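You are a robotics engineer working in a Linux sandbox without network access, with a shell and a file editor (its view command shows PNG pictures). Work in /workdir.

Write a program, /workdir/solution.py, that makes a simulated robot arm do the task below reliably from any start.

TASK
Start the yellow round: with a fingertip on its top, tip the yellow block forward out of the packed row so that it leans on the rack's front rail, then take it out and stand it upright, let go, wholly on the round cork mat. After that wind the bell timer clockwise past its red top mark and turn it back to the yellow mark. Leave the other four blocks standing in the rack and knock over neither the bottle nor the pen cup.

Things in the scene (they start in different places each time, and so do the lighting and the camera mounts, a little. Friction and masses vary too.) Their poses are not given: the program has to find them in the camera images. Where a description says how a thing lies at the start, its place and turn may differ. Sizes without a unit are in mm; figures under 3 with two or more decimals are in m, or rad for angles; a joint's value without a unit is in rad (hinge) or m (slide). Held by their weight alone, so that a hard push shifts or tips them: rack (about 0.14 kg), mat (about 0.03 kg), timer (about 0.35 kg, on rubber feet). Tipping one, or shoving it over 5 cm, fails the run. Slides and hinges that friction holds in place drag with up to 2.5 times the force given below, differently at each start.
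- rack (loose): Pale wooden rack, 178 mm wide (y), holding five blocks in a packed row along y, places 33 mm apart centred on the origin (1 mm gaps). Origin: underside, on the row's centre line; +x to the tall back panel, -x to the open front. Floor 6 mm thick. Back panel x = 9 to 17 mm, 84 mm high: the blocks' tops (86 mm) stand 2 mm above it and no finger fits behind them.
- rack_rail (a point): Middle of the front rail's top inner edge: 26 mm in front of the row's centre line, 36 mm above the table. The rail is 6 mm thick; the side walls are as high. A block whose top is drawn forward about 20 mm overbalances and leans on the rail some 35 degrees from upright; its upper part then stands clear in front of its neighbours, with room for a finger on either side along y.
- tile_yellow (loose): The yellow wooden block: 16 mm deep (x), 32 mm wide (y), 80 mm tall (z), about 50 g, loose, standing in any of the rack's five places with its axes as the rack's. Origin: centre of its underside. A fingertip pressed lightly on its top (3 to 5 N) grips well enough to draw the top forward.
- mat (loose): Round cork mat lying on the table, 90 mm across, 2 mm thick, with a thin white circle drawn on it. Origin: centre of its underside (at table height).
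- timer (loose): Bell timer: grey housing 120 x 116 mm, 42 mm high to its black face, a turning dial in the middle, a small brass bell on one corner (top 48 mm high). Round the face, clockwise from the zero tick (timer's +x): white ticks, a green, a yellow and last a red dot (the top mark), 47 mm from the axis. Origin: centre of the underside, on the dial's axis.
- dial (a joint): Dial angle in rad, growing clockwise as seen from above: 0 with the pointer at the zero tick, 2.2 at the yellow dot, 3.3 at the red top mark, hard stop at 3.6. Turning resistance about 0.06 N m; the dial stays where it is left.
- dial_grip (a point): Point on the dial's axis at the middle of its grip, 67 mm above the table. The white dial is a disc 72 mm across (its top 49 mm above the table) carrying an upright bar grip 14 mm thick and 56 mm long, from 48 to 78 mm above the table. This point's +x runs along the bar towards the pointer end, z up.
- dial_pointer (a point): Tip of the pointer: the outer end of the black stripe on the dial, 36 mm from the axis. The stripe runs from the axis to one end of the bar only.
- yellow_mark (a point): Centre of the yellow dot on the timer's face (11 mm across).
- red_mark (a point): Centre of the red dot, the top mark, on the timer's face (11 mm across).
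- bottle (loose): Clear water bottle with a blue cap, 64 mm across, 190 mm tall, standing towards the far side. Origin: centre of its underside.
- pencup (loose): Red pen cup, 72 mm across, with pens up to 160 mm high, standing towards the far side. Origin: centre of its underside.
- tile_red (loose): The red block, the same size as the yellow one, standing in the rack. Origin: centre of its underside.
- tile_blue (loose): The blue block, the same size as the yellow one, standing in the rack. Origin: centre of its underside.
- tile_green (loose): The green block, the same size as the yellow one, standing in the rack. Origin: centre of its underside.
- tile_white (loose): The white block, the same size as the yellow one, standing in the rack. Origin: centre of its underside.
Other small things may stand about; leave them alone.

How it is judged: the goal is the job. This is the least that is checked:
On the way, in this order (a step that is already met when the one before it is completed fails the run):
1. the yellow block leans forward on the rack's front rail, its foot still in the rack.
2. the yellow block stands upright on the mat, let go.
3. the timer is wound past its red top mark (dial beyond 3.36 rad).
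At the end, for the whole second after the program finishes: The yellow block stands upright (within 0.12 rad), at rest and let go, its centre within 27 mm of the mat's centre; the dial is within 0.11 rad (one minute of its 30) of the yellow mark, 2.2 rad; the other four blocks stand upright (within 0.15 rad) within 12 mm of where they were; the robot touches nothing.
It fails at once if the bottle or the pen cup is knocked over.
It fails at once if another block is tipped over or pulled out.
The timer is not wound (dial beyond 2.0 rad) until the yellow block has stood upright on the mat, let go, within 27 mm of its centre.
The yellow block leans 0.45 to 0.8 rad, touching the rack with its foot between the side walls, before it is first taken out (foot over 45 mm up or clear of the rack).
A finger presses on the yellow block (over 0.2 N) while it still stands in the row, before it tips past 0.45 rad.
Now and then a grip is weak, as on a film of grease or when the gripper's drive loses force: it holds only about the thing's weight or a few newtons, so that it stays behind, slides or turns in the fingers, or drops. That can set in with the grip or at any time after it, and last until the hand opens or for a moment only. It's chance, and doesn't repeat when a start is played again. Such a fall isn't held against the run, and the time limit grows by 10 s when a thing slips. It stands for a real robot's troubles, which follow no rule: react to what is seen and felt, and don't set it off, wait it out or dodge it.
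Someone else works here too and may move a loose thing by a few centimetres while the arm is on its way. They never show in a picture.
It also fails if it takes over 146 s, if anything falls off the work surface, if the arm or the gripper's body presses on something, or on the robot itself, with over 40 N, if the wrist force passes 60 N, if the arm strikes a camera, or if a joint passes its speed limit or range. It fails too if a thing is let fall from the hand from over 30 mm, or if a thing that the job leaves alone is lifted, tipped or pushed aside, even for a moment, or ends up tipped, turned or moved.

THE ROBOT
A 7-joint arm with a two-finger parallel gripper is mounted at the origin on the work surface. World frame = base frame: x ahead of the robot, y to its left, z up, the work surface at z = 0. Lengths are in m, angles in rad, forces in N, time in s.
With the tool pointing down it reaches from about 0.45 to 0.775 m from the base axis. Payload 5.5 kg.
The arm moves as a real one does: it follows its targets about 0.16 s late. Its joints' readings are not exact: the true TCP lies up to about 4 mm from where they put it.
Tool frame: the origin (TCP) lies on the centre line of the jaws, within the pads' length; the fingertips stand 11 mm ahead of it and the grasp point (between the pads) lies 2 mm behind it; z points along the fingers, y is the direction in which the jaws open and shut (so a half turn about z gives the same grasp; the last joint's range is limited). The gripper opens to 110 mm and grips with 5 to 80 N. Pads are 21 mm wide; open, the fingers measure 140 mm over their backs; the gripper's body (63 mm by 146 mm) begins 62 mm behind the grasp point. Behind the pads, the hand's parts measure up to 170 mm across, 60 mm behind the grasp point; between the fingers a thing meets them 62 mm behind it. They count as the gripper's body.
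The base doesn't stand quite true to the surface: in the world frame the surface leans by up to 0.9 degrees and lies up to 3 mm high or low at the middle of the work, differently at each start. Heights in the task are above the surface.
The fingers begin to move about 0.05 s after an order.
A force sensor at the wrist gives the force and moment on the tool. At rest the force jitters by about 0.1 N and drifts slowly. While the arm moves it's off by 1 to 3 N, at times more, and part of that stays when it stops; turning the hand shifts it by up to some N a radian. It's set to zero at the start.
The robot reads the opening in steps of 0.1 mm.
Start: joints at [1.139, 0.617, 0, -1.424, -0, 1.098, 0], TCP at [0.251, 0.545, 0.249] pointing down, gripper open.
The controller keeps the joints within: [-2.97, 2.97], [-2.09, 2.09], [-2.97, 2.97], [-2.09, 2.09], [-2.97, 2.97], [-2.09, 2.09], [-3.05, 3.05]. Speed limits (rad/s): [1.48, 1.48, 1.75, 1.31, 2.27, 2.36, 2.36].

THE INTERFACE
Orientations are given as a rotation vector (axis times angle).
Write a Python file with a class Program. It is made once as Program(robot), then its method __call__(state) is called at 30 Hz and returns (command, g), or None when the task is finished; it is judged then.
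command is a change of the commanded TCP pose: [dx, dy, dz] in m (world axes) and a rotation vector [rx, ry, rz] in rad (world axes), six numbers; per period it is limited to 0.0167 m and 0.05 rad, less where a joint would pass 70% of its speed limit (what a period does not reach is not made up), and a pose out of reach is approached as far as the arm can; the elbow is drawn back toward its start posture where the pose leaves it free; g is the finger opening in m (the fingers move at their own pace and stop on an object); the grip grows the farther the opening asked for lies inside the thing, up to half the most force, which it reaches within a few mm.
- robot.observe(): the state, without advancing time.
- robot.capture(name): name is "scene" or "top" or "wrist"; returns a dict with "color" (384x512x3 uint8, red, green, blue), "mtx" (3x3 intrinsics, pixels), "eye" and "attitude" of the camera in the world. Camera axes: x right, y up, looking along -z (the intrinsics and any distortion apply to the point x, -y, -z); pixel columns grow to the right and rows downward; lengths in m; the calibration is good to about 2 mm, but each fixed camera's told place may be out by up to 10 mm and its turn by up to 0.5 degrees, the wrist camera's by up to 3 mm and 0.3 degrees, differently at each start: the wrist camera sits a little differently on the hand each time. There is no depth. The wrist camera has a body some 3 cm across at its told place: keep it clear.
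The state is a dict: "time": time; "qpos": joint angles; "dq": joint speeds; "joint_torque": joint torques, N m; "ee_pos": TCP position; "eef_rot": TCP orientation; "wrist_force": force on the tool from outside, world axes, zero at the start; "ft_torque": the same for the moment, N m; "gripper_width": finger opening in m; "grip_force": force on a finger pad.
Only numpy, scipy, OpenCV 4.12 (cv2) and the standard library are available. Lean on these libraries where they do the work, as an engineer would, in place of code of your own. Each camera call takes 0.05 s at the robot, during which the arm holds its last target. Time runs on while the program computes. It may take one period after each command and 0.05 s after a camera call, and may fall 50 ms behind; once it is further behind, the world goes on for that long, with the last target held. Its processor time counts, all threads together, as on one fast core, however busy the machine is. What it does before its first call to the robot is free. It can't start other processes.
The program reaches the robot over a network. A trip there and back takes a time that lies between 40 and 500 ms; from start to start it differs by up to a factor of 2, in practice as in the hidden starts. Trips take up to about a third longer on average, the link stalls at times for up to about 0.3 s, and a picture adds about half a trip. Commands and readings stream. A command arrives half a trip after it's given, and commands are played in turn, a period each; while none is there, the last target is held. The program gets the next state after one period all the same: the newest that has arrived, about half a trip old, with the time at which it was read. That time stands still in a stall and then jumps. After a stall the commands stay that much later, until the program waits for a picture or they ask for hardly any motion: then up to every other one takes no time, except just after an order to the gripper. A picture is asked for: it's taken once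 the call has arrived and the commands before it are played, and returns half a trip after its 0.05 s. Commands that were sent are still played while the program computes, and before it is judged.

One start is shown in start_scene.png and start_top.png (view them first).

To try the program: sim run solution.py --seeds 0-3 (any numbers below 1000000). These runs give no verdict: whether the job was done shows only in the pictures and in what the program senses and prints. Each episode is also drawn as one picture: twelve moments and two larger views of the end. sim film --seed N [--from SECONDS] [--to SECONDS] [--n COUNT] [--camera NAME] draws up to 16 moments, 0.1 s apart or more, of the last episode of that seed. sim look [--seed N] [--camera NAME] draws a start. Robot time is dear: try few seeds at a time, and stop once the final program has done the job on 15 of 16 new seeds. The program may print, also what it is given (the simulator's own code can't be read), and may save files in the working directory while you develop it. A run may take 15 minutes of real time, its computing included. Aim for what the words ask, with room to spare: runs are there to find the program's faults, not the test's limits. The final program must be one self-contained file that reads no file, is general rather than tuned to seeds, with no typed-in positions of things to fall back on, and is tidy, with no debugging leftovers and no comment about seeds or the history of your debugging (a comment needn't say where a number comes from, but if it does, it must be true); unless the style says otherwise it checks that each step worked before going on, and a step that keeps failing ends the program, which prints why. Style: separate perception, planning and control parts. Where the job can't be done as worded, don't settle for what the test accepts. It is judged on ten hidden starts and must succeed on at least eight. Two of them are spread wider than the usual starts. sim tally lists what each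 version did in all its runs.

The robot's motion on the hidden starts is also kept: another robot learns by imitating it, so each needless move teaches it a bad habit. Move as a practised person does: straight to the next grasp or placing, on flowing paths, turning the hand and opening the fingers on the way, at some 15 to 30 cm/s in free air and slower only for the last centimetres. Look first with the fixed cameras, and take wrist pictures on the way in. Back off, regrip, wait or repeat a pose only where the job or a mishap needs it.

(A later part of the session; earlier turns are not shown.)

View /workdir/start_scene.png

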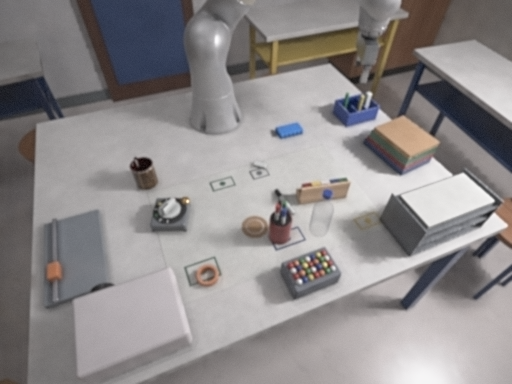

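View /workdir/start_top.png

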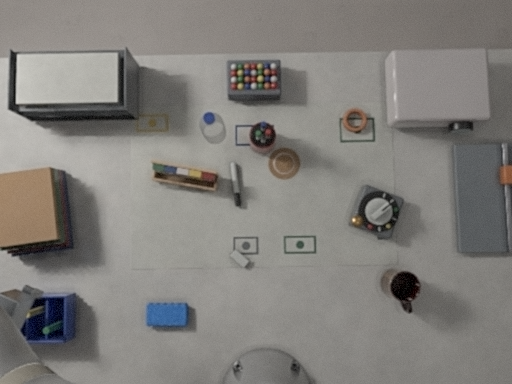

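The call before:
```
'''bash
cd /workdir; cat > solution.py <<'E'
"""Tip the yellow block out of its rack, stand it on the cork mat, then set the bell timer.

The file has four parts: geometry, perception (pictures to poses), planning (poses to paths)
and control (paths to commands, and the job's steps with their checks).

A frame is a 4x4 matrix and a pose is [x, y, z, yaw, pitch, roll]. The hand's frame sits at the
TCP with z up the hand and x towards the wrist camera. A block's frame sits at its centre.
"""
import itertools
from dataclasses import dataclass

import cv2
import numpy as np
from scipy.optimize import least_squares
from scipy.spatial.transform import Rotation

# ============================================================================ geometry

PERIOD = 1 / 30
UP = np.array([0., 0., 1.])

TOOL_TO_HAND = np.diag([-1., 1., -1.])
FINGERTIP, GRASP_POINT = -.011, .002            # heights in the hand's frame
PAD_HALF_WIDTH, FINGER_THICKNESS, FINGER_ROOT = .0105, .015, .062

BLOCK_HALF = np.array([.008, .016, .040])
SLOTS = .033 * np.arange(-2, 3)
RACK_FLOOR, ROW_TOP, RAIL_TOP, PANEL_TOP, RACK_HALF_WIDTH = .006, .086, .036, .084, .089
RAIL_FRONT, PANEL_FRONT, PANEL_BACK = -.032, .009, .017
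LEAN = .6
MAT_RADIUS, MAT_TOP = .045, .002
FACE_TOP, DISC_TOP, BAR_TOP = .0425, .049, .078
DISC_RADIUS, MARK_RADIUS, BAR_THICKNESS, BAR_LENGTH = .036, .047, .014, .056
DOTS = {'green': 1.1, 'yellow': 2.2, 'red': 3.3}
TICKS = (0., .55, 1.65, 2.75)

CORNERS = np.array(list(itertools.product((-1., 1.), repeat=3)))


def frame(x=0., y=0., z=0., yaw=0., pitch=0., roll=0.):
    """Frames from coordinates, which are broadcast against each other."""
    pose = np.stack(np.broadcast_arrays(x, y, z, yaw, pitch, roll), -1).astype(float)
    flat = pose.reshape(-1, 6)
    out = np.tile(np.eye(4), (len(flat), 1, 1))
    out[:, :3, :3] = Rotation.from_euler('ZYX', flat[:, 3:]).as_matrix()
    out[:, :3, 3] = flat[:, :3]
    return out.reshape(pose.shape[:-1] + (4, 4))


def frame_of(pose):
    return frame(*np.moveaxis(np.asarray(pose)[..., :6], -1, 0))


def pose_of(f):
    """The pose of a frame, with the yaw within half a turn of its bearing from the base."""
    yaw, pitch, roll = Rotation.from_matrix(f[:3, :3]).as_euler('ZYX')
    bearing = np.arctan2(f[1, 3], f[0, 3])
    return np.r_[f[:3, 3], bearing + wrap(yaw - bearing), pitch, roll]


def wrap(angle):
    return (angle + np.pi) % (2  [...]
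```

    fit = np.where(orders[:, 0] == slot[:, None], colours[:, orders, range(4)].sum(2), 0)
    rims = [[x, y, z] for x, z in ((RAIL_FRONT + .003, RAIL_TOP), (PANEL_BACK - .004, PANEL_TOP))
            for y in np.linspace(-.08, .08, 11)]
    wood = view.sample(view.share('wood', strictness=1), to_world(racks, rims)).mean(1)
    best = np.argmax(fit.max(1) + 3 * wood)
    if fit[best].max() < 2.:
        return None
    return Rack(racks[best], dict(zip(ROW_COLOURS, SLOTS[orders[fit[best].argmax()]])))


def find_mat(view, area, rack):
    cork = view.share('wood', .15, 1), [(0, .022, .5), (.032, .043, .5), (.048, .058, -.8)]
    centre, score = match_rings(view, area, MAT_TOP, [cork], rack.boxes())
    return centre if score > .25 else None


def find_bottle(view):
    cap = view.share('blue', .3), [(0, .013, 1), (.019, .03, -1)]
    centre, score = match_rings(view, FAR_SIDE, .185, [cap])
    return centre if score > .2 else None


def find_cup(view):
    rim = view.share('red', .15), [(.031, .039, 1), (.048, .058, -.7)]
    hollow = np.clip(view.light, -1, 0), [(0, .03, -.7), (.048, .058, .7)]
    centre, score = match_rings(view, FAR_SIDE, .095, [rim, hollow])
    return centre if score > .3 else None


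def find_timer(view, area):
    face = np.clip(view.light, -1.2, 0), [(0, .033, 1), (.04, .054, -1)]
    centre, score = match_rings(view, area, (FACE_TOP + DISC_TOP) / 2, [face])
    if score < .3:
        return None
    housing = turn_to_marks(view, frame(*centre))
    return Timer(housing, find_pointer(view, housing))


def mark_frames(angles):
    return frame(z=FACE_TOP, yaw=-np.asarray(angles)) @ frame(x=MARK_RADIUS)


def turn_to_marks(view, housing):
    """The timer's frame, turned so that its dots and ticks lie where they are seen."""
    turned = housing @ frame(yaw=np.arange(-np.pi, np.pi, .02))
    patch = [[x, y, 0] for x in (-.003, 0, .003) for y in (-.003, 0, .003)]

    def seen(image, angles, spots):
        points = to_world(turned, to_world(mark_frames(angles), spots).reshape(-1, 3))
        return (view.sample(image, points) * view.sees(points)).mean(1)

    score = sum(seen(view.share(colour, .3), [angle], patch) for colour, angle in DOTS.items())
    score += seen(np.clip(view.light + .9, 0, 1), TICKS, patch[1::3])
    return turned[score.argmax()]


def find_pointer(view, housing):
    """The dial angle at which a dark stripe lies between two light ones on top of the bar."""
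    angles = np.arange(-1.2, 2 * np.pi - 1.2, .02)
    bars = housing @ frame(z=BAR_TOP, yaw=-angles)
    left, stripe, right = [
        view.sample(view.light, to_world(bars, [[x, y, 0] for x in np.linspace(.005, .024, 10)]))
        for y in (.0048, 0, -.0048)]
    return angles[((left + right) / 2 - stripe).mean(1).argmax()]


def survey(view):
    """Everything's rough place, from the top camera."""
    rack = find_rack(view, WORK_AREA)
    found = {'rack': rack, 'mat': rack and find_mat(view, WORK_AREA, rack),
             'timer': find_timer(view, WORK_AREA), 'bottle': find_bottle(view), 'cup': find_cup(view)}
    missing = [name for name, thing in found.items() if thing is None]
    return None if missing else Scene(**found), missing


# ---- fine fits of outlines

def line(a, b, inner, count=8):
    """Outline samples: rows of a point, the edge's direction and a point on the inner side."""
    a, b = np.array(a, float), np.array(b, float)
    return np.array([[a + t * (b - a), b - a, inner] for t in np.linspace(.12, .88, count)])


def circle(centre, radius, count):
    angle = np.linspace(0, 2 * np.pi, count, endpoint=False)
    out = radius * np.c_[np.cos(angle), np.sin(angle), np.zeros(count)]
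    return np.stack([centre + out, np.cross(UP, out), np.tile(centre, (count, 1))], 1)


def rectangle(x0, x1, y0, y1, z, count=6):
    corners = [[x0, y0, z], [x1, y0, z], [x1, y1, z], [x0, y1, z]]
    inner = np.mean(corners, 0)
    return np.vstack([line(a, b, inner, count) for a, b in zip(corners, corners[1:] + corners[:1])])


def find_edges(view, f, outline, image, reach, boxes):
    """Look across each visible outline sample for an edge: (model points, pixels, normals).

    In a one-channel image an edge is a drop outwards, in a colour image any change."""
    outline = outline[view.sees(to_world(f, outline[:, 0]), boxes)]
    if not len(outline):
        return np.empty((0, 3)), np.empty((0, 2)), np.empty((0, 2))
    points, along, inner = outline.transpose(1, 0, 2)
    at, ahead, inside = [view.project(to_world(f, p)) for p in (points, points + .01 * along, inner)]
    normal = (ahead - at)[:, ::-1] * [1, -1]
    normal /= np.linalg.norm(normal, axis=1, keepdims=True) + 1e-12
    normal *= np.where(((at - inside) * normal).sum(1, keepdims=True) < 0, -1, 1)
    steps = np.arange(-reach - .75, reach + .76, .125)
    profile = read_pixels(cv2.GaussianBlur(image, (0, 0), .7), at[:, None] + normal[:, None] * steps[:, None])
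    drop = profile[:, :-12] - profile[:, 12:]
    strength = drop if drop.ndim == 2 else np.linalg.norm(drop, axis=2)
    peak = strength.argmax(1)
    good = (strength.max(1) > .25 * np.median(strength.max(1))) & (peak > 0) & (peak < strength.shape[1] - 1)
    return points[good], (at + normal * steps[6:-6][peak, None])[good], normal[good]


def fit_outlines(view, guess, spread, passes, boxes=()):
    """Move a frame until its outlines lie on the picture's edges.

    `spread` is how far each of the six coordinates may be expected to be off. Each pass is a
    search reach in pixels and a list of (outline, image). Returns the frame and the number of
    samples that end up on an edge."""
    offset, matches = np.zeros(6), 0
    for reach, parts in passes:
        current = guess @ frame(*offset * spread)
        points, pixels, normals = map(np.vstack, zip(*[
            find_edges(view, current, outline, image, reach, boxes) for outline, image in parts]))
        if len(points) < 8:
            return current, 0

        def misses(offsets):
            model = to_world(guess @ frame_of(offsets * spread), points)
            return np.concatenate([((view.project(model) - pixels) * normals).sum(-1), .5 * offsets], -1)

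        def slopes(offset):
            values = misses(offset + np.vstack([np.zeros(6), 1e-4 * np.eye(6)]))
            return (values[1:] - values[0]).T / 1e-4

        result = least_squares(misses, offset, slopes, loss='cauchy', f_scale=reach / 4, max_nfev=12)
        offset, matches = result.x, int((np.abs(result.fun[:-6]) < 1).sum())
    return guess @ frame(*offset * spread), matches


class WristCamera:
    """Corrects the wrist camera's told pose by where it sees the pads of the open hand."""

    def __init__(self, shot, hand, opening):
        view = View(shot)
        self.hand_in_camera = np.linalg.inv(view.camera) @ hand
        edges = []
        for side in (-1, 1):
            x, y, z = PAD_HALF_WIDTH, side * opening / 2, FINGERTIP
            inner = [0, y + side * .002, GRASP_POINT]
            edges += [line([-x, y, z], [x, y, z], inner), line([x, y, z], [x, y, z + .02], inner),
                      line([x, y, z], [x, y + side * .0033, z], inner, 5)]
        edges += [line([-x, y, z], [-x, y, z + .02], [0, y, z]) for y in (-opening / 2, opening / 2)]
        pads = [(np.vstack(edges[:6]), -view.rgb.mean(2))]
        seen, matches = fit_outlines(view, hand, np.array([.003, .003, .003, .004, .001, .001]),
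                                     [(12, pads), (5, pads), (2, pads)])
        if matches < 20:
            raise Failure("the wrist camera doesn't see the pads")
        self.correction = np.linalg.inv(view.camera) @ hand @ np.linalg.inv(seen) @ view.camera

    def view(self, shot, opening):
        view = View(shot)
        view.hand = view.camera @ self.hand_in_camera
        view.camera = view.camera @ self.correction
        palm = Box.between(view.hand, [-.2, -.2, FINGER_ROOT], [.022, .2, FINGER_ROOT + .01])
        view.screens = [palm] + [Box(b.frame, b.half + .0012) for b in finger_boxes(view.hand, opening)]
        return view


def measure_rack(view, guess):
    """The rack's exact frame from the blocks' tops and its wooden parts, or None."""
    x, y, end = *BLOCK_HALF[:2], RACK_HALF_WIDTH
    tops = [(rectangle(-x, x, at - y, at + y, ROW_TOP), view.hue(colour, 0))
            for colour, at in guess.slots.items()]
    inner = [0, 0, RAIL_TOP]
    edges = [line([-x, at - y, ROW_TOP], [-x, at + y, ROW_TOP], inner, 6) for at in SLOTS]
    edges.append(line([PANEL_BACK, -end, PANEL_TOP], [PANEL_BACK, end, PANEL_TOP], inner, 16))
    edges.append(line([RAIL_FRONT, -end, RAIL_TOP], [RAIL_FRONT, end, RAIL_TOP], inner, 16))
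    for side in (-1, 1):
        row_end, wall = side * (SLOTS[-1] + y), side * end
        edges += [line([-x, row_end, ROW_TOP], [x, row_end, ROW_TOP], inner),
                  line([PANEL_FRONT, wall, PANEL_TOP], [PANEL_BACK, wall, PANEL_TOP], inner),
                  line([PANEL_BACK, wall, 0], [PANEL_BACK, wall, PANEL_TOP], inner, 12)]
    edges += [line([-x, at, ROW_TOP], [x, at, ROW_TOP], inner, 5) for at in (SLOTS[1:] + SLOTS[:-1]) / 2]
    wood = [(np.vstack(edges), view.rgb)]
    solids = guess.boxes() + [Box(guess.yellow_at(0), BLOCK_HALF)]
    rough, _ = fit_outlines(view, guess.frame, np.array([.01, .01, .008, .05, .002, .002]), [(10, tops), (4, tops)])
    solids = [Box(rough @ np.linalg.inv(guess.frame) @ b.frame, b.half - .001) for b in solids]
    exact, matches = fit_outlines(view, rough, np.array([.003, .003, .003, .02, .008, .008]),
                                  [(3, wood), (2, wood)], solids)
    return Rack(exact, guess.slots) if matches > 45 else None


def measure_mat(view, guess, boxes):
    """The exact centre of the mat's underside, or None."""
    rim = circle(MAT_TOP * UP, MAT_RADIUS, 72)
    cork = [(rim, view.share('wood', .25, 1))]
    exact, matches = fit_outlines(view, frame(*guess), np.array([.01, .01, .005, 1e-4, .008, .008]),
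                                  [(12, cork), (4, cork), (2, [(rim, view.rgb)])], boxes)
    return origin(exact) if matches > 20 else None


def measure_timer(view, guess):
    """The timer's exact frame and dial angle, or None."""
    bright = view.rgb.max(2)
    disc = [(circle(DISC_TOP * UP, DISC_RADIUS, 48), bright)]
    bar = guess.boxes()[1:]
    housing, _ = fit_outlines(view, guess.frame, np.array([.01, .01, .005, 1e-4, 1e-3, 1e-3]),
                              [(10, disc), (4, disc)], bar)
    housing = turn_to_marks(view, housing)
    marks = [circle(origin(dot), .0055, 16) for dot in mark_frames(list(DOTS.values()))]
    for tick in mark_frames(TICKS):
        sides = rectangle(-.006, .006, -.0017, .0017, 0, 3) @ tick[:3, :3].T
        marks.append(sides + np.outer([1, 0, 1], origin(tick)))
    face = disc + [(np.vstack(marks), bright)]
    housing, matches = fit_outlines(view, housing, np.array([.003, .003, .003, .05, .008, .008]),
                                    [(4, face), (2, face)], bar)
    if matches < 40:
        return None
    rough = find_pointer(view, housing)
    stripe = [(np.vstack([line([0, y, 0], [.026, y, 0], [.013, 0, 0], 14) for y in (-.0025, .0025)]), -bright)]
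    top, matches = fit_outlines(view, housing @ frame(z=BAR_TOP, yaw=-rough),
                                np.array([1e-4, .001, 1e-4, .1, 1e-4, 1e-4]), [(4, stripe), (2, stripe)])
    if matches < 14:
        return None
    return Timer(housing, rough + wrap(heading(housing) - heading(top) - rough))


def block_silhouette(view, block):
    """The block's edges that part a face turned to the camera from one turned away."""
    eye = to_local(block, view.eye[None])[0]
    edges = []
    for a, b in itertools.combinations(CORNERS, 2):
        faces = a == b
        if faces.sum() == 2 and (a * eye > BLOCK_HALF)[faces].sum() == 1:
            edges.append(line(a * BLOCK_HALF, b * BLOCK_HALF, np.zeros(3), 10))
    return np.vstack(edges)


def measure_block(view, guesses, boxes, spread=(.004, .004, .004, .08, .08, .08)):
    """The yellow block's frame, starting from the guesses that cover its pixels best, or None."""
    yellow = view.hue('yellow')
    corners = view.project(to_world(guesses, CORNERS * BLOCK_HALF)).reshape(-1, 2)
    size = np.array(yellow.shape[::-1])
    low, high = np.clip(corners.min(0) - 15, 0, size).astype(int), np.clip(corners.max(0) + 15, 0, size).astype(int)
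    stride = max(2, int(np.sqrt(np.prod(high - low) / 1500)))
    pixels = np.mgrid[low[0]:high[0]:stride, low[1]:high[1]:stride].reshape(2, -1).T
    mask = yellow[pixels[:, 1], pixels[:, 0]] > YELLOW_LEVEL
    if mask.sum() < 15:
        return None
    rays = view.rays(pixels)
    hidden_from = view.depth(rays, boxes)
    mask &= np.isinf(view.depth(rays)) | (hidden_from < 0)

    def overlap(blocks):
        shown = Box(blocks, BLOCK_HALF).hit(view.eye, rays) < hidden_from
        return (shown & mask).sum(-1) / np.maximum((shown | mask).sum(-1), 1)

    fits = []
    level = np.clip(yellow, 0, 2 * YELLOW_LEVEL)
    for guess in guesses[np.argsort(-overlap(guesses))[:3]]:
        outline = block_silhouette(view, guess)
        rough, _ = fit_outlines(view, guess, np.array(spread), [(12, [(outline, level)]), (5, [(outline, level)])], boxes)
        exact, _ = fit_outlines(view, rough, np.array(spread), [(2, [(block_silhouette(view, rough), view.rgb)])], boxes)
        fits.append((overlap(exact), exact))
        if fits[-1][0] > .85:
            break
    score, block = max(fits, key=lambda fit: fit[0])
    return block if score > .65 else None


def measure_held_block(view, expected):
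    """The block's frame in the hand's, allowing that it has slid or turned between the pads."""
    held = measure_block(view, (view.hand @ expected)[None], (), (.002, .001, .002, .01, .03, .01))
    if held is None or np.linalg.norm(origin(held) - origin(view.hand @ expected)) > .003:
        slide, turn = [a.ravel() for a in np.meshgrid(np.arange(0, .03, .006), np.arange(-1.2, 1.21, .1))]
        guesses = view.hand @ frame(pitch=turn) @ expected @ frame(z=-slide)
        held = measure_block(view, guesses, ())
    return None if held is None else np.linalg.inv(view.hand) @ held


def find_loose_block(view, scene):
    """The yellow block wherever it has come to rest, or None."""
    block = measure_block(view, scene.rack.yellow_at(np.array([0, LEAN])), scene.boxes())
    if block is not None:
        return block
    mask = (view.hue('yellow') > YELLOW_LEVEL).astype(np.uint8)
    _, _, stats, centres = cv2.connectedComponentsWithStats(cv2.morphologyEx(mask, cv2.MORPH_OPEN, np.ones((3, 3))))
    yaws = np.arange(0, 2 * np.pi, np.pi / 12)
    resting = np.concatenate([frame(yaw=yaws[:12]), frame(yaw=yaws[:12], pitch=np.pi / 2),
                              frame(yaw=yaws[:12], roll=np.pi / 2)])
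    propped = np.concatenate([frame(yaw=yaws, pitch=.6), frame(yaw=yaws, pitch=1.1), frame(yaw=yaws, roll=.8)])
    blobs = 1 + np.argsort(-stats[1:, cv2.CC_STAT_AREA])[:3]
    for turns, ground in ((resting, 0), (propped, 0), (resting, FACE_TOP), (resting, ROW_TOP)):
        heights = scene.mat[2] + ground + np.abs(turns[:, 2, :3]) @ BLOCK_HALF
        for ray in view.rays(centres[blobs]):
            guesses = moved(turns, view.eye + np.outer((heights - view.eye[2]) / ray[2], ray))
            block = measure_block(view, guesses, scene.boxes())
            if block is not None:
                return block
    return None


def stands_on_mat(block, mat):
    upright = abs(block[2, 2]) > np.cos(.15)
    return upright and np.linalg.norm(origin(block)[:2] - mat[:2]) < .022


# ============================================================================ planning

SHOULDER, UPPER_ARM, FOREARM, WRIST_TO_TCP = .36, .42, .40, .2725
JOINT_LOW = np.array([-2.8, -2., -1., -2.04, -2.8, .3, -2.9])       # the ranges planned within
JOINT_HIGH = np.array([2.8, 2., 1., -.55, 2.8, 2., 2.9])
JOINT_SPEED = .58 * np.array([1.48, 1.48, 1.75, 1.31, 2.27, 2.36, 2.36])
FAST, NEAR, SLOW, TURN_SPEED = .28, .12, .04, 1.35
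WANTED_ROOM = .025
SIGHTING_ERROR = .012                           # added round things only the top camera has placed
FINGER_PLAY = .024                              # opening beyond the width of what is grasped
HOVER, STAND_HOVER = .045, .04


def joint_angles(hands):
    """Inverse kinematics with the elbow straight above the line from shoulder to wrist."""
    x, y, z = (origin(hands) + WRIST_TO_TCP * hands[:, :3, 2] - SHOULDER * UP).T
    cos_elbow = (x * x + y * y + z * z - UPPER_ARM ** 2 - FOREARM ** 2) / (2 * UPPER_ARM * FOREARM)
    elbow = np.arccos(np.clip(cos_elbow, -1, 1))
    base = np.arctan2(y, x)
    shoulder = (np.arctan2(np.hypot(x, y), z)
                - np.arctan2(FOREARM * np.sin(elbow), UPPER_ARM + FOREARM * np.cos(elbow)))
    forearm = Rotation.from_euler('ZY', np.c_[base, shoulder + elbow])
    wrist = (forearm.inv() * Rotation.from_matrix(hands[:, :3, :3] @ TOOL_TO_HAND)).as_euler('ZYZ')
    return np.c_[base, shoulder, np.zeros_like(base), -elbow, wrist]


def overreach(joints):
    """How far the joints lie outside the planned ranges, in rad."""
    return np.maximum(np.maximum(joints - JOINT_HIGH, JOINT_LOW - joints), 0).sum(-1)


def effort(joints_a, joints_b):
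    """A measure, in seconds, of the motion between two postures."""
    return np.linalg.norm((joints_a - joints_b) / JOINT_SPEED, axis=-1)


def hand_spheres(opening, held=None):
    """Centres and radii, in the hand's frame, that cover the hand and what it holds."""
    boxes = finger_boxes(np.eye(4), opening) + ([] if held is None else [Box(held, BLOCK_HALF)])
    rows = [[*point, 0] for box in boxes for point in box.surface(.022)]
    rows += [[x, y, z, .016] for x in (-.017, .017) for y in np.linspace(-.07, .07, 7) for z in (.078, .11)]
    rows += [[.067, -.013, .126, .022], [0, 0, .15, .055], [0, 0, .21, .06], [0, 0, WRIST_TO_TCP, .085]]
    rows = np.array(rows)
    return rows[:, :3], rows[:, 3]


def clearance(scene, hands, opening, held=None, extra=()):
    """The least room between the hand and the things on the table, for each of the hand frames."""
    centres, radii = hand_spheres(opening, held)
    points = to_world(hands, centres).astype(np.float32)
    room = (points[..., 2] - scene.mat[2] - radii)[:, radii > 0].min(1)
    posts = [Post(scene.bottle, .032 + SIGHTING_ERROR, .165), Post(scene.bottle, .018 + SIGHTING_ERROR, .195),
             Post(scene.cup, .04 + SIGHTING_ERROR, .165)]
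    for solid in (*posts, *scene.boxes(), *extra):
        close = solid.distance(origin(hands)) < (.25 if isinstance(solid, Post) else .13)
        room[close] = np.minimum(room[close], (solid.distance(points[close]) - radii).min(1))
    return room


def crowding(room, wanted=WANTED_ROOM):
    """The cost, in seconds, of having less room than wanted."""
    return 3 * (np.maximum(wanted - room, 0) / wanted) ** 2


def plan_route(scene, start, goal, leave, arrive, held=None, extra=()):
    """A curve of waypoints (pose and opening) round the base that keeps clear of things.

    It sets off along the vector `leave` and comes in from the side that `arrive` points to."""
    def polar(p):
        return np.array([np.hypot(p[0], p[1]), np.arctan2(p[1], p[0]), p[2]])

    s = np.linspace(0, 1, 25)[:, None]
    weights = np.hstack([(1 - s) ** 3, 3 * s * (1 - s) ** 2, 3 * s * s * (1 - s), s ** 3])
    controls = np.array([polar(p) for p in (start[:3], start[:3] + leave, goal[:3] + arrive, goal[:3])])
    rest = start[3:] + (s * s * (3 - 2 * s)) * (goal[3:] - start[3:])
    best = None
    for rise, inward in itertools.product((0, .03, .06, .1, .15), (0, .05, -.04)):
        radius, bearing, z = (weights @ (controls + np.outer([0, 1, 1, 0], [-inward, 0, rise]))).T
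        path = np.c_[radius * np.cos(bearing), radius * np.sin(bearing), z, rest]
        detour = 6 * (rise + abs(inward))
        if best is not None and detour > best[0]:
            continue
        hands = frame_of(path)
        room = clearance(scene, hands, max(start[6], goal[6]), held, extra)
        wanted = np.minimum(WANTED_ROOM, np.maximum(np.interp(s[:, 0], (0, .3, .7, 1), (room[0], 1e-1, 1e-1, room[-1]))
                                                    - .002, .002))
        cost = detour + crowding(room, wanted).max() + 30 * overreach(joint_angles(hands)).max()
        if best is None or cost < best[0]:
            best = cost, path
    return best[1]


def time_path(waypoints, speeds):
    """Waypoints one period apart along a polyline, within the speed limits, corners rounded."""
    dense, limits = [waypoints[0]], []
    for a, b, speed in zip(waypoints, waypoints[1:], speeds):
        count = 1 + int(max(np.linalg.norm((b - a)[:3]) / .01, np.abs((b - a)[3:6]).max() / .05))
        dense += list(np.linspace(a, b, count + 1)[1:])
        limits += [speed] * count
    dense = np.array(dense)
    steps = np.diff(dense, axis=0)
    turns = np.diff(np.unwrap(joint_angles(frame_of(dense)), axis=0), axis=0)
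    durations = np.max([np.linalg.norm(steps[:, :3], axis=1) / limits,
                        np.linalg.norm(steps[:, 3:6], axis=1) / TURN_SPEED,
                        np.abs(turns / JOINT_SPEED).max(1), np.abs(steps[:, 6]) / .25], 0)
    times = np.r_[0, np.cumsum(durations + 1e-6)]
    window = np.hanning(12)[1:-1]
    ticks = np.arange(2 - len(window), times[-1] / PERIOD + len(window)) * PERIOD
    return np.column_stack([np.convolve(np.interp(ticks, times, column), window / window.sum(), 'valid')
                            for column in dense.T])


# ---- tipping the block

TIP_PITCH, TIP_ROLL, TIP_ANGLE = .06, .08, .36


def plan_tip(scene, lean=0.):
    """Hand frames that keep one corner of the shut fingertips on the top of the tipping block.

    The hand is tilted a little both ways, away from the bottle sideways, so that only this
    corner touches and the rest of the fingertips stays above the neighbouring block."""
    rack = scene.rack
    side = np.sign(to_local(rack.frame, scene.bottle[None])[0, 1] - rack.slots['yellow']) or 1.
    corner = np.array([PAD_HALF_WIDTH, -side * FINGER_THICKNESS, FINGERTIP])
    pivot = rack.frame @ frame(-BLOCK_HALF[0], rack.slots['yellow'], RACK_FLOOR)
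    spot = pivot @ frame(pitch=-np.asarray(lean)) @ frame(BLOCK_HALF[0], -side * .007, 2 * BLOCK_HALF[2])
    turn = frame(yaw=heading(rack.frame), pitch=TIP_PITCH, roll=side * TIP_ROLL)
    return moved(np.broadcast_to(turn, spot.shape), origin(spot) - turn[:3, :3] @ corner)


# ---- carrying the block

@dataclass
class Grasp:
    hand: np.ndarray
    held: np.ndarray        # the block in the hand's frame, its z towards the end that goes on top
    width: float

    @property
    def opening(self):
        return self.width + FINGER_PLAY

    @property
    def hover(self):
        return self.hand @ frame(z=HOVER)


def plan_stand(scene, held, opening, joints):
    """The hand frame that stands the held block on the mat, and its cost from a posture."""
    tilt = np.linalg.inv(held)
    yaws = np.arange(-np.pi, np.pi, .13)
    hands = frame(*(scene.mat + (MAT_TOP + BLOCK_HALF[2]) * UP), yaws) @ tilt
    there = joint_angles(hands)
    backed_off = hands @ frame(z=HOVER)
    strain = sum(overreach(q) for q in (there, joint_angles(moved(hands, STAND_HOVER * UP)), joint_angles(backed_off)))
    onward = joint_angles(plan_dial_grasp(scene.timer, WOUND).hover[None])
    cost = effort(there, joints) + .5 * effort(there, onward) + 100 * strain
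    order = np.argsort(cost)[:24]
    cost = cost[order] + crowding(clearance(scene, hands[order], opening))
    return hands[order[cost.argmin()]], cost.min()


def plan_grasp(scene, block, joints):
    """The grasp from which the arm best reaches the mat with the block upright.

    The end that the block's z axis points to goes on top unless that can't be managed."""
    flip, side, tilt = [a.ravel() for a in np.meshgrid((0, np.pi), np.arange(4) * np.pi / 2, np.arange(-1.2, 1.21, .15))]
    blocks = block @ frame(roll=flip) @ frame(yaw=side)
    depth = .016 + .01 * np.clip(np.abs(tilt) - .6, 0, .3) / .3 * (abs(block[2, 2]) < .5)
    hands = blocks @ frame(z=BLOCK_HALF[2] - depth, pitch=tilt) @ frame(z=-GRASP_POINT)
    widths = 2 * np.where(np.abs(np.sin(side)) > .5, BLOCK_HALF[0], BLOCK_HALF[1])
    tips = [[x, y, FINGERTIP] for x in (-PAD_HALF_WIDTH, PAD_HALF_WIDTH) for y in (-.04, .04)]
    ground = max(to_world(block, CORNERS * BLOCK_HALF)[:, 2].min(), scene.mat[2] - .001)
    rise = np.maximum(ground + .004 - to_world(hands, tips)[..., 2].min(1), 0)
    hands = moved(hands, np.outer(rise, UP))
    usable = np.flatnonzero((hands[:, 2, 2] > .45) & (np.abs(hands[:, 2, 1]) < .35) & (rise < .016))
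    if not len(usable):
        return None
    there = joint_angles(hands[usable])
    strain = overreach(there) + overreach(joint_angles(hands[usable] @ frame(z=HOVER)))
    costs = (effort(there, joints) + 100 * strain + 6 * (flip[usable] > 0)
             + 2 * (widths[usable] < 2 * BLOCK_HALF[1]) + tilt[usable] ** 2)
    best = 40., None
    for rank in np.argsort(costs):
        i, cost = usable[rank], costs[rank]
        if cost + 1 > best[0]:
            break
        grasp = Grasp(hands[i], np.linalg.inv(hands[i]) @ blocks[i], widths[i])
        room = clearance(scene, hands[i] @ frame(z=np.linspace(0, HOVER, 3)), grasp.opening).min()
        cost += crowding(room, .01) + 50 * (room < -.004)
        if cost + 1 < best[0]:
            cost += plan_stand(scene, grasp.held, grasp.opening, there[rank])[1]
            best = min(best, (cost, grasp), key=lambda option: option[0])
    return best[1]


def way_out(scene, block):
    """The straight lift that frees the block: forward and up over the rail, or just up."""
    if scene.rack.lean_of(block) is None:
        return .03 * UP
    return scene.rack.frame[:3, :3] @ [-.026, 0, .056]


# ---- turning the dial

WOUND, SET = 3.48, DOTS['yellow']
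DIAL_GRIP_HEIGHT = .069


def plan_dial_grasp(timer, target, yaw_now=None):
    """A grasp on the bar from which the last joint can turn it to `target` and on to the mark.

    The jaws take the bar by its sides if the joint's range allows, and else by its ends."""
    centre = to_world(timer.frame, [[0, 0, DIAL_GRIP_HEIGHT]])[0]
    bearing = np.arctan2(centre[1], centre[0])
    quarter = np.array([0, 1, -1, 2])
    yaws = bearing + wrap(timer.bar_heading() + quarter * np.pi / 2 - bearing)
    last_joint = bearing - yaws[:, None] + [0, target - timer.dial, SET - timer.dial]
    cost = 100 * np.maximum(np.abs(last_joint).max(1) - JOINT_HIGH[6], 0) + np.array([0, 1.5, 1.5, 4])
    cost += np.abs(yaws - (bearing if yaw_now is None else yaw_now)) * (.3 if yaw_now is None else 2)
    best = cost.argmin()
    hand = frame(*centre, yaws[best])
    return Grasp(hand, None, BAR_LENGTH if quarter[best] % 2 else BAR_THICKNESS)


# ============================================================================ control

TRIES = 4
PRESS, CONTACT_STIFFNESS = 4., 12000.           # N on the block's top, and N/m of that contact
BLOCK_SQUEEZE, DIAL_SQUEEZE = .002, .008


def waypoint(hand, opening):
    return np.r_[pose_of(hand), opening]


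class Slip(Exception):
    """The block isn't where the hand should have brought it; it was last near `place`."""

    def __init__(self, message, place):
        super().__init__(message)
        self.place = place


class Arm:
    """Plays paths on the robot. Its motions are generators that yield one command a period."""

    def __init__(self, robot):
        self.robot = robot
        self.state = robot.observe()
        self.target = waypoint(self.hand, self.width)
        self.delay = .5         # from giving a command to seeing its effect

    @property
    def hand(self):
        hand = frame(*self.state['ee_pos'])
        hand[:3, :3] = Rotation.from_rotvec(self.state['eef_rot']).as_matrix() @ TOOL_TO_HAND
        return hand

    @property
    def width(self):
        return self.state['gripper_width']

    @property
    def joints(self):
        return joint_angles(frame_of(self.target)[None])[0]

    def capture(self, camera):
        before = self.state['time']
        shot = self.robot.capture(camera)
        self.state = self.robot.observe()
        return shot, self.state['time'] - before

    def command(self, target):
        turn = Rotation.from_euler('ZYX', target[3:6]) * Rotation.from_euler('ZYX', self.target[3:6]).inv()
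        change = np.r_[target[:3] - self.target[:3], turn.as_rotvec()]
        self.target = np.array(target)
        return change, float(target[6])

    def hold(self, seconds, until=lambda: False):
        for _ in range(round(seconds / PERIOD)):
            if until():
                return True
            yield self.command(self.target)
        return until()

    def move(self, *legs, alarm=lambda: False):
        """Flow through legs of (waypoints, speed). On an alarm, brake and return False."""
        points, speeds = [self.target], []
        for leg, speed in legs:
            for point in np.atleast_2d(leg):
                points.append(point)
                speeds.append(speed)
        path = time_path(points, speeds)
        for i, point in enumerate(path):
            if alarm():
                for at in np.minimum(i - 1 + np.cumsum(np.linspace(.85, .15, 6)), len(path) - 1):
                    yield self.command(np.array([np.interp(at, range(len(path)), column) for column in path.T]))
                return False
            yield self.command(point)
        return True

    def catch_up(self):
        """Wait until the arm is at its target; if it comes to rest short of it, go on from there."""
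        def arrived():
            gap = np.linalg.inv(frame_of(self.target)) @ self.hand
            return np.linalg.norm(origin(gap)) < .001 and Rotation.from_matrix(gap[:3, :3]).magnitude() < .01

        if not (yield from self.hold(.6, arrived)):
            yaw = self.target[3]
            self.target[:6] = pose_of(self.hand)
            self.target[3] = yaw + wrap(self.target[3] - yaw)

    def touch_down(self, felt, depth):
        """Creep straight down by up to `depth` until `felt`, slowly enough for the link's delay."""
        step = .0005 / self.delay * PERIOD
        for _ in range(int(depth / step)):
            if felt():
                return True
            yield self.command(self.target - step * np.eye(7)[2])
        return (yield from self.hold(self.delay, felt))

    def set_fingers(self, opening):
        start = self.target[6]
        for value in np.linspace(start, opening, 2 + int(abs(opening - start) / (.15 * PERIOD)))[1:]:
            yield self.command(np.r_[self.target[:6], value])

    def grip(self, width, squeeze):
        """Close on something of this width; True once it is felt firmly between the pads."""
        yield from self.hold(.1)
        yield from self.set_fingers(width - squeeze)
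        return (yield from self.hold(self.delay + .5,
                                     lambda: self.state['grip_force'] > 5 and abs(self.width - width) < .003))


class Program:
    def __init__(self, robot):
        self.arm = Arm(robot)
        self.camera = self.scene = None
        self.commands = self.run()

    def __call__(self, state):
        self.arm.state = state
        return next(self.commands, None)

    def run(self):
        try:
            self.look_around()
            block = yield from self.tip_block()
            block = yield from self.move_block(block)
            yield from self.set_timer(block)
            self.report('done')
        except Failure as failure:
            self.report(f'stopped: {failure}')

    def report(self, message):
        print(f"{self.arm.state['time']:5.1f} s  {message}")

    # ---- looking and travelling

    def look_around(self):
        arm = self.arm
        for _ in range(TRIES):
            self.scene, missing = survey(View(arm.capture('top')[0]))
            if not missing:
                break
        else:
            raise Failure(f"the top camera doesn't show: {', '.join(missing)}")
        shot, took = arm.capture('wrist')
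        arm.delay = np.clip(.17 + took / 1.5, .25, .8)
        self.camera = WristCamera(shot, arm.hand, arm.width)

    def look(self):
        shot, _ = self.arm.capture('wrist')
        view = self.camera.view(shot, self.arm.width)
        yield from self.arm.catch_up()
        return view

    def route(self, hand, opening, start=None, leave=0 * UP, arrive=0 * UP, held=None, extra=()):
        """A leg through free air to a hand frame."""
        start = self.arm.target if start is None else start
        return plan_route(self.scene, start, waypoint(hand, opening), leave, arrive, held, extra)[1:], FAST

    # ---- step 1: tip the block onto the rail

    def sight_rack(self):
        """Go above the yellow block and measure the rack from there."""
        scene = self.scene
        for attempt in range(TRIES):
            above = frame(*origin(scene.rack.frame), heading(scene.rack.frame)) @ frame(
                -.016, scene.rack.slots['yellow'], .135 + .03 * attempt)
            yield from self.arm.move(self.route(above, 0., arrive=.02 * UP))
            view = yield from self.look()
            rough = find_rack(view, (origin(scene.rack.yellow_at(0))[:2], NEARBY))
            exact = rough and measure_rack(view, rough)
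            scene.rack = exact or rough or scene.rack
            if exact:
                scene.mat[2] = exact.frame[2, 3]
                return
        raise Failure("the wrist camera can't make out the rack")

    def press_on_block(self):
        """Set the fingertip on the yellow block. Returns how far the hand is above its planned
        height when it presses lightly, or None if the fingertip isn't on that block."""
        arm, scene = self.arm, self.scene
        hand = plan_tip(scene)
        resting = arm.state['wrist_force'][2]

        def force():
            return max(2 * arm.state['grip_force'], arm.state['wrist_force'][2] - resting - 2.5)

        yield from arm.move((waypoint(moved(hand, .012 * UP), 0.), NEAR), (waypoint(moved(hand, .001 * UP), 0.), SLOW))
        if not (yield from arm.touch_down(lambda: force() > .3, .006)):
            return None
        view = yield from self.look()
        rough = find_rack(view, (origin(scene.rack.yellow_at(0))[:2], NEARBY))
        return arm.target[2] + (force() - PRESS) / CONTACT_STIFFNESS - hand[2, 3]

    def tip_block(self):
        """Draw the block's top forward until it leans on the rail; returns its frame."""
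        arm, scene = self.arm, self.scene
        for _ in range(TRIES):
            yield from self.sight_rack()
            height = yield from self.press_on_block()
            if height is None:
                self.report("the fingertip didn't come down on the yellow block")
                yield from arm.move((arm.target + .02 * np.eye(7)[2], NEAR))
                continue
            arc = moved(plan_tip(scene, np.linspace(0, TIP_ANGLE, 10)), height * UP)
            clear = moved(arc[-1], scene.rack.frame[:3, :3] @ [-.01, 0, .014])
            grasp = plan_grasp(scene, scene.rack.yellow_at(LEAN), arm.joints)
            if grasp is None:
                raise Failure('there is no room to grasp the yellow block')
            yield from arm.move(([waypoint(hand, 0.) for hand in arc], .03), (waypoint(clear, 0.), SLOW),
                                (waypoint(grasp.hover, grasp.opening), NEAR))
            view = yield from self.look()
            block = find_loose_block(view, scene)
            lean = None if block is None else scene.rack.lean_of(block)
            if lean is None:
                raise Failure('the yellow block is not in the rack after tipping it')
            if lean > .35:
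                self.report(f'the yellow block leans {lean:.2f} rad on the rail')
                return block
            self.report("the yellow block didn't tip")
        raise Failure("the yellow block won't tip")

    # ---- step 2: stand the block on the mat

    def move_block(self, block):
        """Bring the block to the mat, picking it up again if it slips; returns its frame."""
        for _ in range(TRIES + 1):
            try:
                block, grasp = yield from self.pick_up(block)
                block = yield from self.stand_up(block, grasp)
            except Slip as slip:
                self.report(slip)
                block = yield from self.search_block(slip.place)
            if stands_on_mat(block, self.scene.mat):
                self.report(f'the yellow block stands {1e3 * np.linalg.norm((origin(block) - self.scene.mat)[:2]):.0f}'
                            " mm from the mat's centre")
                return block
            lean = self.scene.rack.lean_of(block)
            if lean is not None and lean < .35:
                block = yield from self.tip_block()
        raise Failure("the yellow block won't stand on the mat")

    def pick_up(self, block):
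        arm, scene = self.arm, self.scene
        grasp = plan_grasp(scene, block, arm.joints)
        if grasp is None:
            raise Failure('there is no room to grasp the yellow block')
        if np.linalg.norm(origin(grasp.hover) - arm.target[:3]) > .02:
            yield from arm.move(self.route(grasp.hover, grasp.opening, leave=.02 * UP, arrive=.03 * grasp.hand[:3, 2],
                                           extra=[Box(block, BLOCK_HALF)]))
            seen = measure_block((yield from self.look()), block[None], scene.boxes())
            if seen is None:
                raise Slip('the yellow block has shifted', origin(block))
            block, grasp = seen, plan_grasp(scene, seen, arm.joints) or grasp
        yield from arm.move((waypoint(grasp.hand @ frame(z=.03), grasp.opening), NEAR),
                            (waypoint(grasp.hand, grasp.opening), NEAR))
        for _ in range(2):
            if (yield from arm.grip(grasp.width, BLOCK_SQUEEZE)):
                return block, grasp
            self.report('the grip on the block is not firm')
            yield from arm.set_fingers(grasp.opening)
            yield from arm.hold(.2)
        yield from arm.move((waypoint(grasp.hover, grasp.opening), NEAR))
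        raise Slip('the fingers missed the yellow block', origin(block))

    def carry(self, grasp, *legs):
        """Move with the block in hand, watching that it stays between the pads."""
        arm, last_held = self.arm, origin(self.arm.hand @ grasp.held)

        def lost():
            nonlocal last_held
            gone = arm.width < grasp.width - .7 * BLOCK_SQUEEZE and arm.state['grip_force'] < .5
            if not gone:
                last_held = origin(arm.hand @ grasp.held)
            return gone

        if not (yield from arm.move(*legs, alarm=lost)):
            raise Slip('the yellow block slipped out of the fingers', last_held)

    def stand_up(self, block, grasp):
        """Carry the block to the mat, set it down and let go; returns its frame as seen then."""
        arm, scene = self.arm, self.scene
        shut, lift = arm.target[6], way_out(scene, block)
        free = waypoint(moved(grasp.hand, lift), shut)
        hand, _ = plan_stand(scene, grasp.held, grasp.opening, arm.joints)
        yield from self.carry(grasp, (free, NEAR), self.route(
            moved(hand, STAND_HOVER * UP), shut, free, .7 * lift, .03 * UP, grasp.held))

        for _ in range(TRIES):
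            view = yield from self.look()
            held = measure_held_block(view, grasp.held)
            if held is None or arm.state['grip_force'] == 0:
                raise Slip('the yellow block is no longer in the hand', origin(arm.hand @ grasp.held))
            turned = np.arccos(min(1., held[:3, 2] @ grasp.held[:3, 2]))
            grasp.held = held
            rough = find_mat(view, (scene.mat[:2], NEARBY), scene.rack)
            mat = None if rough is None else measure_mat(
                view, rough + scene.mat[2] * UP, scene.boxes() + [Box(view.hand @ held, BLOCK_HALF + .001)])
            scene.mat = scene.mat if mat is None else mat
            hand, _ = plan_stand(scene, held, grasp.opening, arm.joints)
            if mat is not None and turned < .1:
                break
            self.report("the mat isn't in view" if mat is None else 'the yellow block has turned in the fingers')
            higher = STAND_HOVER + (.05 if mat is None else 0)
            yield from self.carry(grasp, self.route(moved(hand, higher * UP), shut, held=held))
        else:
            raise Failure("the yellow block can't be brought upright over the mat")

        resting = arm.state['wrist_force'][2]
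        yield from self.carry(grasp, (waypoint(moved(hand, .012 * UP), shut), NEAR),
                              (waypoint(moved(hand, .001 * UP), shut), SLOW))
        yield from arm.touch_down(
            lambda: arm.state['wrist_force'][2] - resting > 2 and arm.state['ee_pos'][2] < hand[2, 3] + .004, .004)
        yield from arm.set_fingers(grasp.opening)
        yield from arm.hold(.2)
        expected = frame_of(arm.target) @ grasp.held
        block = measure_block((yield from self.look()), expected[None], scene.boxes())
        if block is None or not stands_on_mat(block, scene.mat):
            yield from arm.move((waypoint(frame_of(arm.target) @ frame(z=HOVER), grasp.opening), NEAR))
            raise Slip("the yellow block isn't standing on the mat", origin(expected))
        return block

    def search_block(self, place):
        """Look for the block round where it was lost; returns its frame, z towards its top end."""
        arm, scene = self.arm, self.scene
        bearing = np.arctan2(place[1], place[0])
        radius = np.clip(np.hypot(place[0], place[1]) - .02, .45, .7)
        for height, turn in ((.16, 0), (.26, 0), (.26, .35), (.26, -.35)):
            above = frame(yaw=bearing + turn) @ frame(radius, 0, height)
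            while clearance(scene, above[None], .09)[0] < .015:
                above = moved(above, .02 * UP)
            yield from arm.move(self.route(above, .09, leave=.02 * UP))
            block = find_loose_block((yield from self.look()), scene)
            if block is not None:
                # A block that lands on its foot topples away from it.
                upward = block[2, 2] if abs(block[2, 2]) > .3 else block[:2, 2] @ (origin(block) - place)[:2]
                return block if upward > 0 else block @ frame(roll=np.pi)
        raise Failure("the yellow block can't be found")

    # ---- step 3: wind the timer and turn it back

    def read_timer(self, search=False):
        """Measure the timer from where the hand is; False if it can't be made out."""
        scene = self.scene
        view = yield from self.look()
        guess = find_timer(view, (origin(scene.timer.frame)[:2], NEARBY)) if search else scene.timer
        exact = guess and measure_timer(view, guess)
        scene.timer = exact or guess or scene.timer
        return exact is not None

    def sight_timer(self, target, block):
        """Back off from whatever is between the fingers, go above the dial and measure it."""
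        arm, scene = self.arm, self.scene
        for attempt in range(TRIES):
            grasp = plan_dial_grasp(scene.timer, target)
            here = frame_of(arm.target)
            free = np.r_[origin(here @ frame(z=.035)), arm.target[3:]]
            above = grasp.hand @ frame(-.005, 0, .055 + .03 * attempt)
            yield from arm.move((free, NEAR), self.route(above, grasp.opening, free, .04 * here[:3, 2], .02 * UP,
                                                         extra=[Box(block, BLOCK_HALF)]))
            if (yield from self.read_timer(search=True)):
                return
        raise Failure("the wrist camera can't make out the timer")

    def grip_dial(self, target):
        """Come down on the bar and take it; returns the grasp, or None if the grip isn't firm."""
        arm = self.arm
        grasp = plan_dial_grasp(self.scene.timer, target, arm.target[3])
        goal = waypoint(grasp.hand, grasp.opening)
        legs = [(goal, NEAR)]
        if arm.target[2] > goal[2] + .02 or abs(goal[3] - arm.target[3]) > .3:
            over = goal + .028 * np.eye(7)[2]
            legs.insert(0, (over, NEAR))
            if arm.target[2] < over[2]:
                legs.insert(0, (np.r_[arm.target[:2], over[2], arm.target[3:]], NEAR))
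        if np.abs(goal - arm.target).max() > .001:
            yield from arm.move(*legs)
        return grasp if (yield from arm.grip(grasp.width, DIAL_SQUEEZE)) else None

    def turn_dial(self, grasp, target):
        """Turn the gripped dial to an angle; False if the bar forces the fingers apart."""
        arm, timer = self.arm, self.scene.timer
        goal = arm.target.copy()
        goal[3] -= target - timer.dial
        held = yield from arm.move((goal, NEAR), alarm=lambda: abs(arm.width - grasp.width) > .004)
        timer.dial = target - (arm.target[3] - goal[3])
        return held

    def set_timer(self, block):
        arm, scene = self.arm, self.scene
        wound = False
        yield from self.sight_timer(WOUND, block)
        for _ in range(TRIES + 2):
            grasp = yield from self.grip_dial(SET if wound else WOUND)
            held = grasp is not None
            if held and not wound:
                held = yield from self.turn_dial(grasp, WOUND)
                if held and (yield from self.read_timer()):
                    wound = scene.timer.dial > 3.4
                    self.report(f'the timer is wound to {scene.timer.dial:.2f} rad')
            if held and wound:
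                yield from self.turn_dial(grasp, SET)
            yield from arm.set_fingers(arm.target[6] + DIAL_SQUEEZE + FINGER_PLAY)
            yield from arm.hold(.1)
            if not (yield from self.read_timer()):
                yield from self.sight_timer(SET if wound else WOUND, block)
            self.report(f'the dial is at {scene.timer.dial:.2f} rad')
            wound = wound or scene.timer.dial > 3.4
            if wound and abs(scene.timer.dial - SET) < .05:
                yield from arm.move((arm.target + .045 * np.eye(7)[2], NEAR))
                yield from arm.hold(.2)
                return
        raise Failure("the timer's dial won't turn as it should")
E
cat > dev/t2.py <<'E'
import sys,pickle,time;sys.path.insert(0,'/workdir')
from solution import *
np.set_printoptions(linewidth=200,suppress=True,precision=4)
log,pics=pickle.load(open('/workdir/data/ex0.pkl','rb'))
st=pics[1][2];hand=frame(*st['ee_pos']);hand[:3,:3]=Rotation.from_rotvec(st['eef_rot']).as_matrix()@TOOL_TO_HAND
print(joint_angles(hand[None]),st['qpos'])
t=time.time();sc,m=survey(View(pics[0][1]));print(time.time()-t,sc.rack.slots,pose_of(sc.rack.frame),sc.mat,pose_of(sc.timer.frame),sc.timer.dial,sc.bottle,sc.cup)
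t=time.time();cam=WristCamera(pics[1][1],hand,st['gripper_width']);print(time.time()-t,cam.correction)
for i in(2,3,4):
    t=time.time();v=cam.view(pics[i][1],0);r=find_rack(v,(origin(sc.rack.yellow_at(0))[:2],NEARBY));e=r and measure_rack(v,r)
    print(time.time()-t,r and pose_of(r.frame),e and pose_of(e.frame),e and origin(e.yellow_at(0)@frame(z=.04)))
    if i==3:sc.rack=e
for i in (3,4,5):
    v=cam.view(pics[i][1],0);m=find_mat(v,(sc.mat[:2],NEARBY),sc.rack);print(m,measure_mat(v,m,sc.boxes()))
for i in(6,7):
    t=time.time();v=cam.view(pics[i][1],.05);g=find_timer(v,(origin(sc.timer.frame)[:2],NEARBY));e=measure_timer(v,g);print(time.time()-t,pose_of(g.frame),g.dial,pose_of(e.frame),e.dial)
t=time.time();g=plan_grasp(sc,sc.rack.yellow_at(LEAN),joint_angles(plan_tip(sc)[None])[0]);print(time.time()-t,pose_of(g.hand),g.width)
h,c=plan_stand(sc,g.held,g.opening,joint_angles(g.hand[None])[0]);print(pose_of(h),c)
E
python3 dev/t2.py
```

```text
[[ 1.139   0.6173  0.     -1.4244 -0.      1.0983 -0.    ]] [ 1.139   0.6173  0.     -1.4244 -0.      1.0983 -0.    ]
0.09498000144958496 {'yellow': np.float64(0.033), 'red': np.float64(0.0), 'blue': np.float64(0.066), 'green': np.float64(-0.066)} [ 0.5674  0.1317  0.     -0.2     0.      0.    ] [0.679 0.113 0.   ] [ 0.448  -0.211   0.     -0.0416  0.      0.    ] 0.6600000000000017 [0.702 0.258 0.   ] [ 0.72  -0.039  0.   ]
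0.02198934555053711 [[ 0.9999  0.0166  0.0044 -0.0022]
 [-0.0166  0.9999 -0.     -0.0007]
 [-0.0044 -0.      1.      0.    ]
 [ 0.      0.      0.      1.    ]]
0.04804682731628418 [ 0.5554  0.1287  0.     -0.2     0.      0.    ] [ 0.5556  0.1295 -0.0001 -0.1695  0.0023  0.0059] [0.5612 0.1614 0.0861]
0.04753684997558594 [ 0.5554  0.1287  0.     -0.2     0.      0.    ] [ 0.5554  0.1296  0.     -0.1702  0.0052  0.0106] [0.5613 0.1611 0.0864]
0.04185914993286133 [ 0.5529  0.126   0.     -0.16    0.      0.    ] [ 0.5553  0.1291  0.0004 -0.1695  0.0048  0.0139] [0.5611 0.1604 0.0868]
[0.67  0.116 0.   ] [ 0.6703  0.1141 -0.001 ]
[0.67  0.113 0.   ] [ 0.6702  0.1133 -0.0009]
[0.67  0.113 0.   ] [ 0.6691  0.1127 -0.0003]
0.05379796028137207 [ 0.442  -0.211   0.     -0.0216  0.      0.    ] 0.6000000000000016 [ 0.44   -0.2117 -0.0021 -0.0206  0.0296  0.0001] 0.596332288994297
0.05591082572937012 [ 0.442  -0.211   0.     -0.0016  0.      0.    ] 0.6000000000000016 [ 0.4432 -0.2137 -0.0018 -0.0259 -0.0016 -0.0249] 0.5957402227793043
0.03499031066894531 [ 0.5272  0.1672  0.0619 -0.1702  0.0052  0.0106] 0.032
[0.6801 0.1127 0.0643 2.8384 0.6    0.    ] 2.7989036053290572
```

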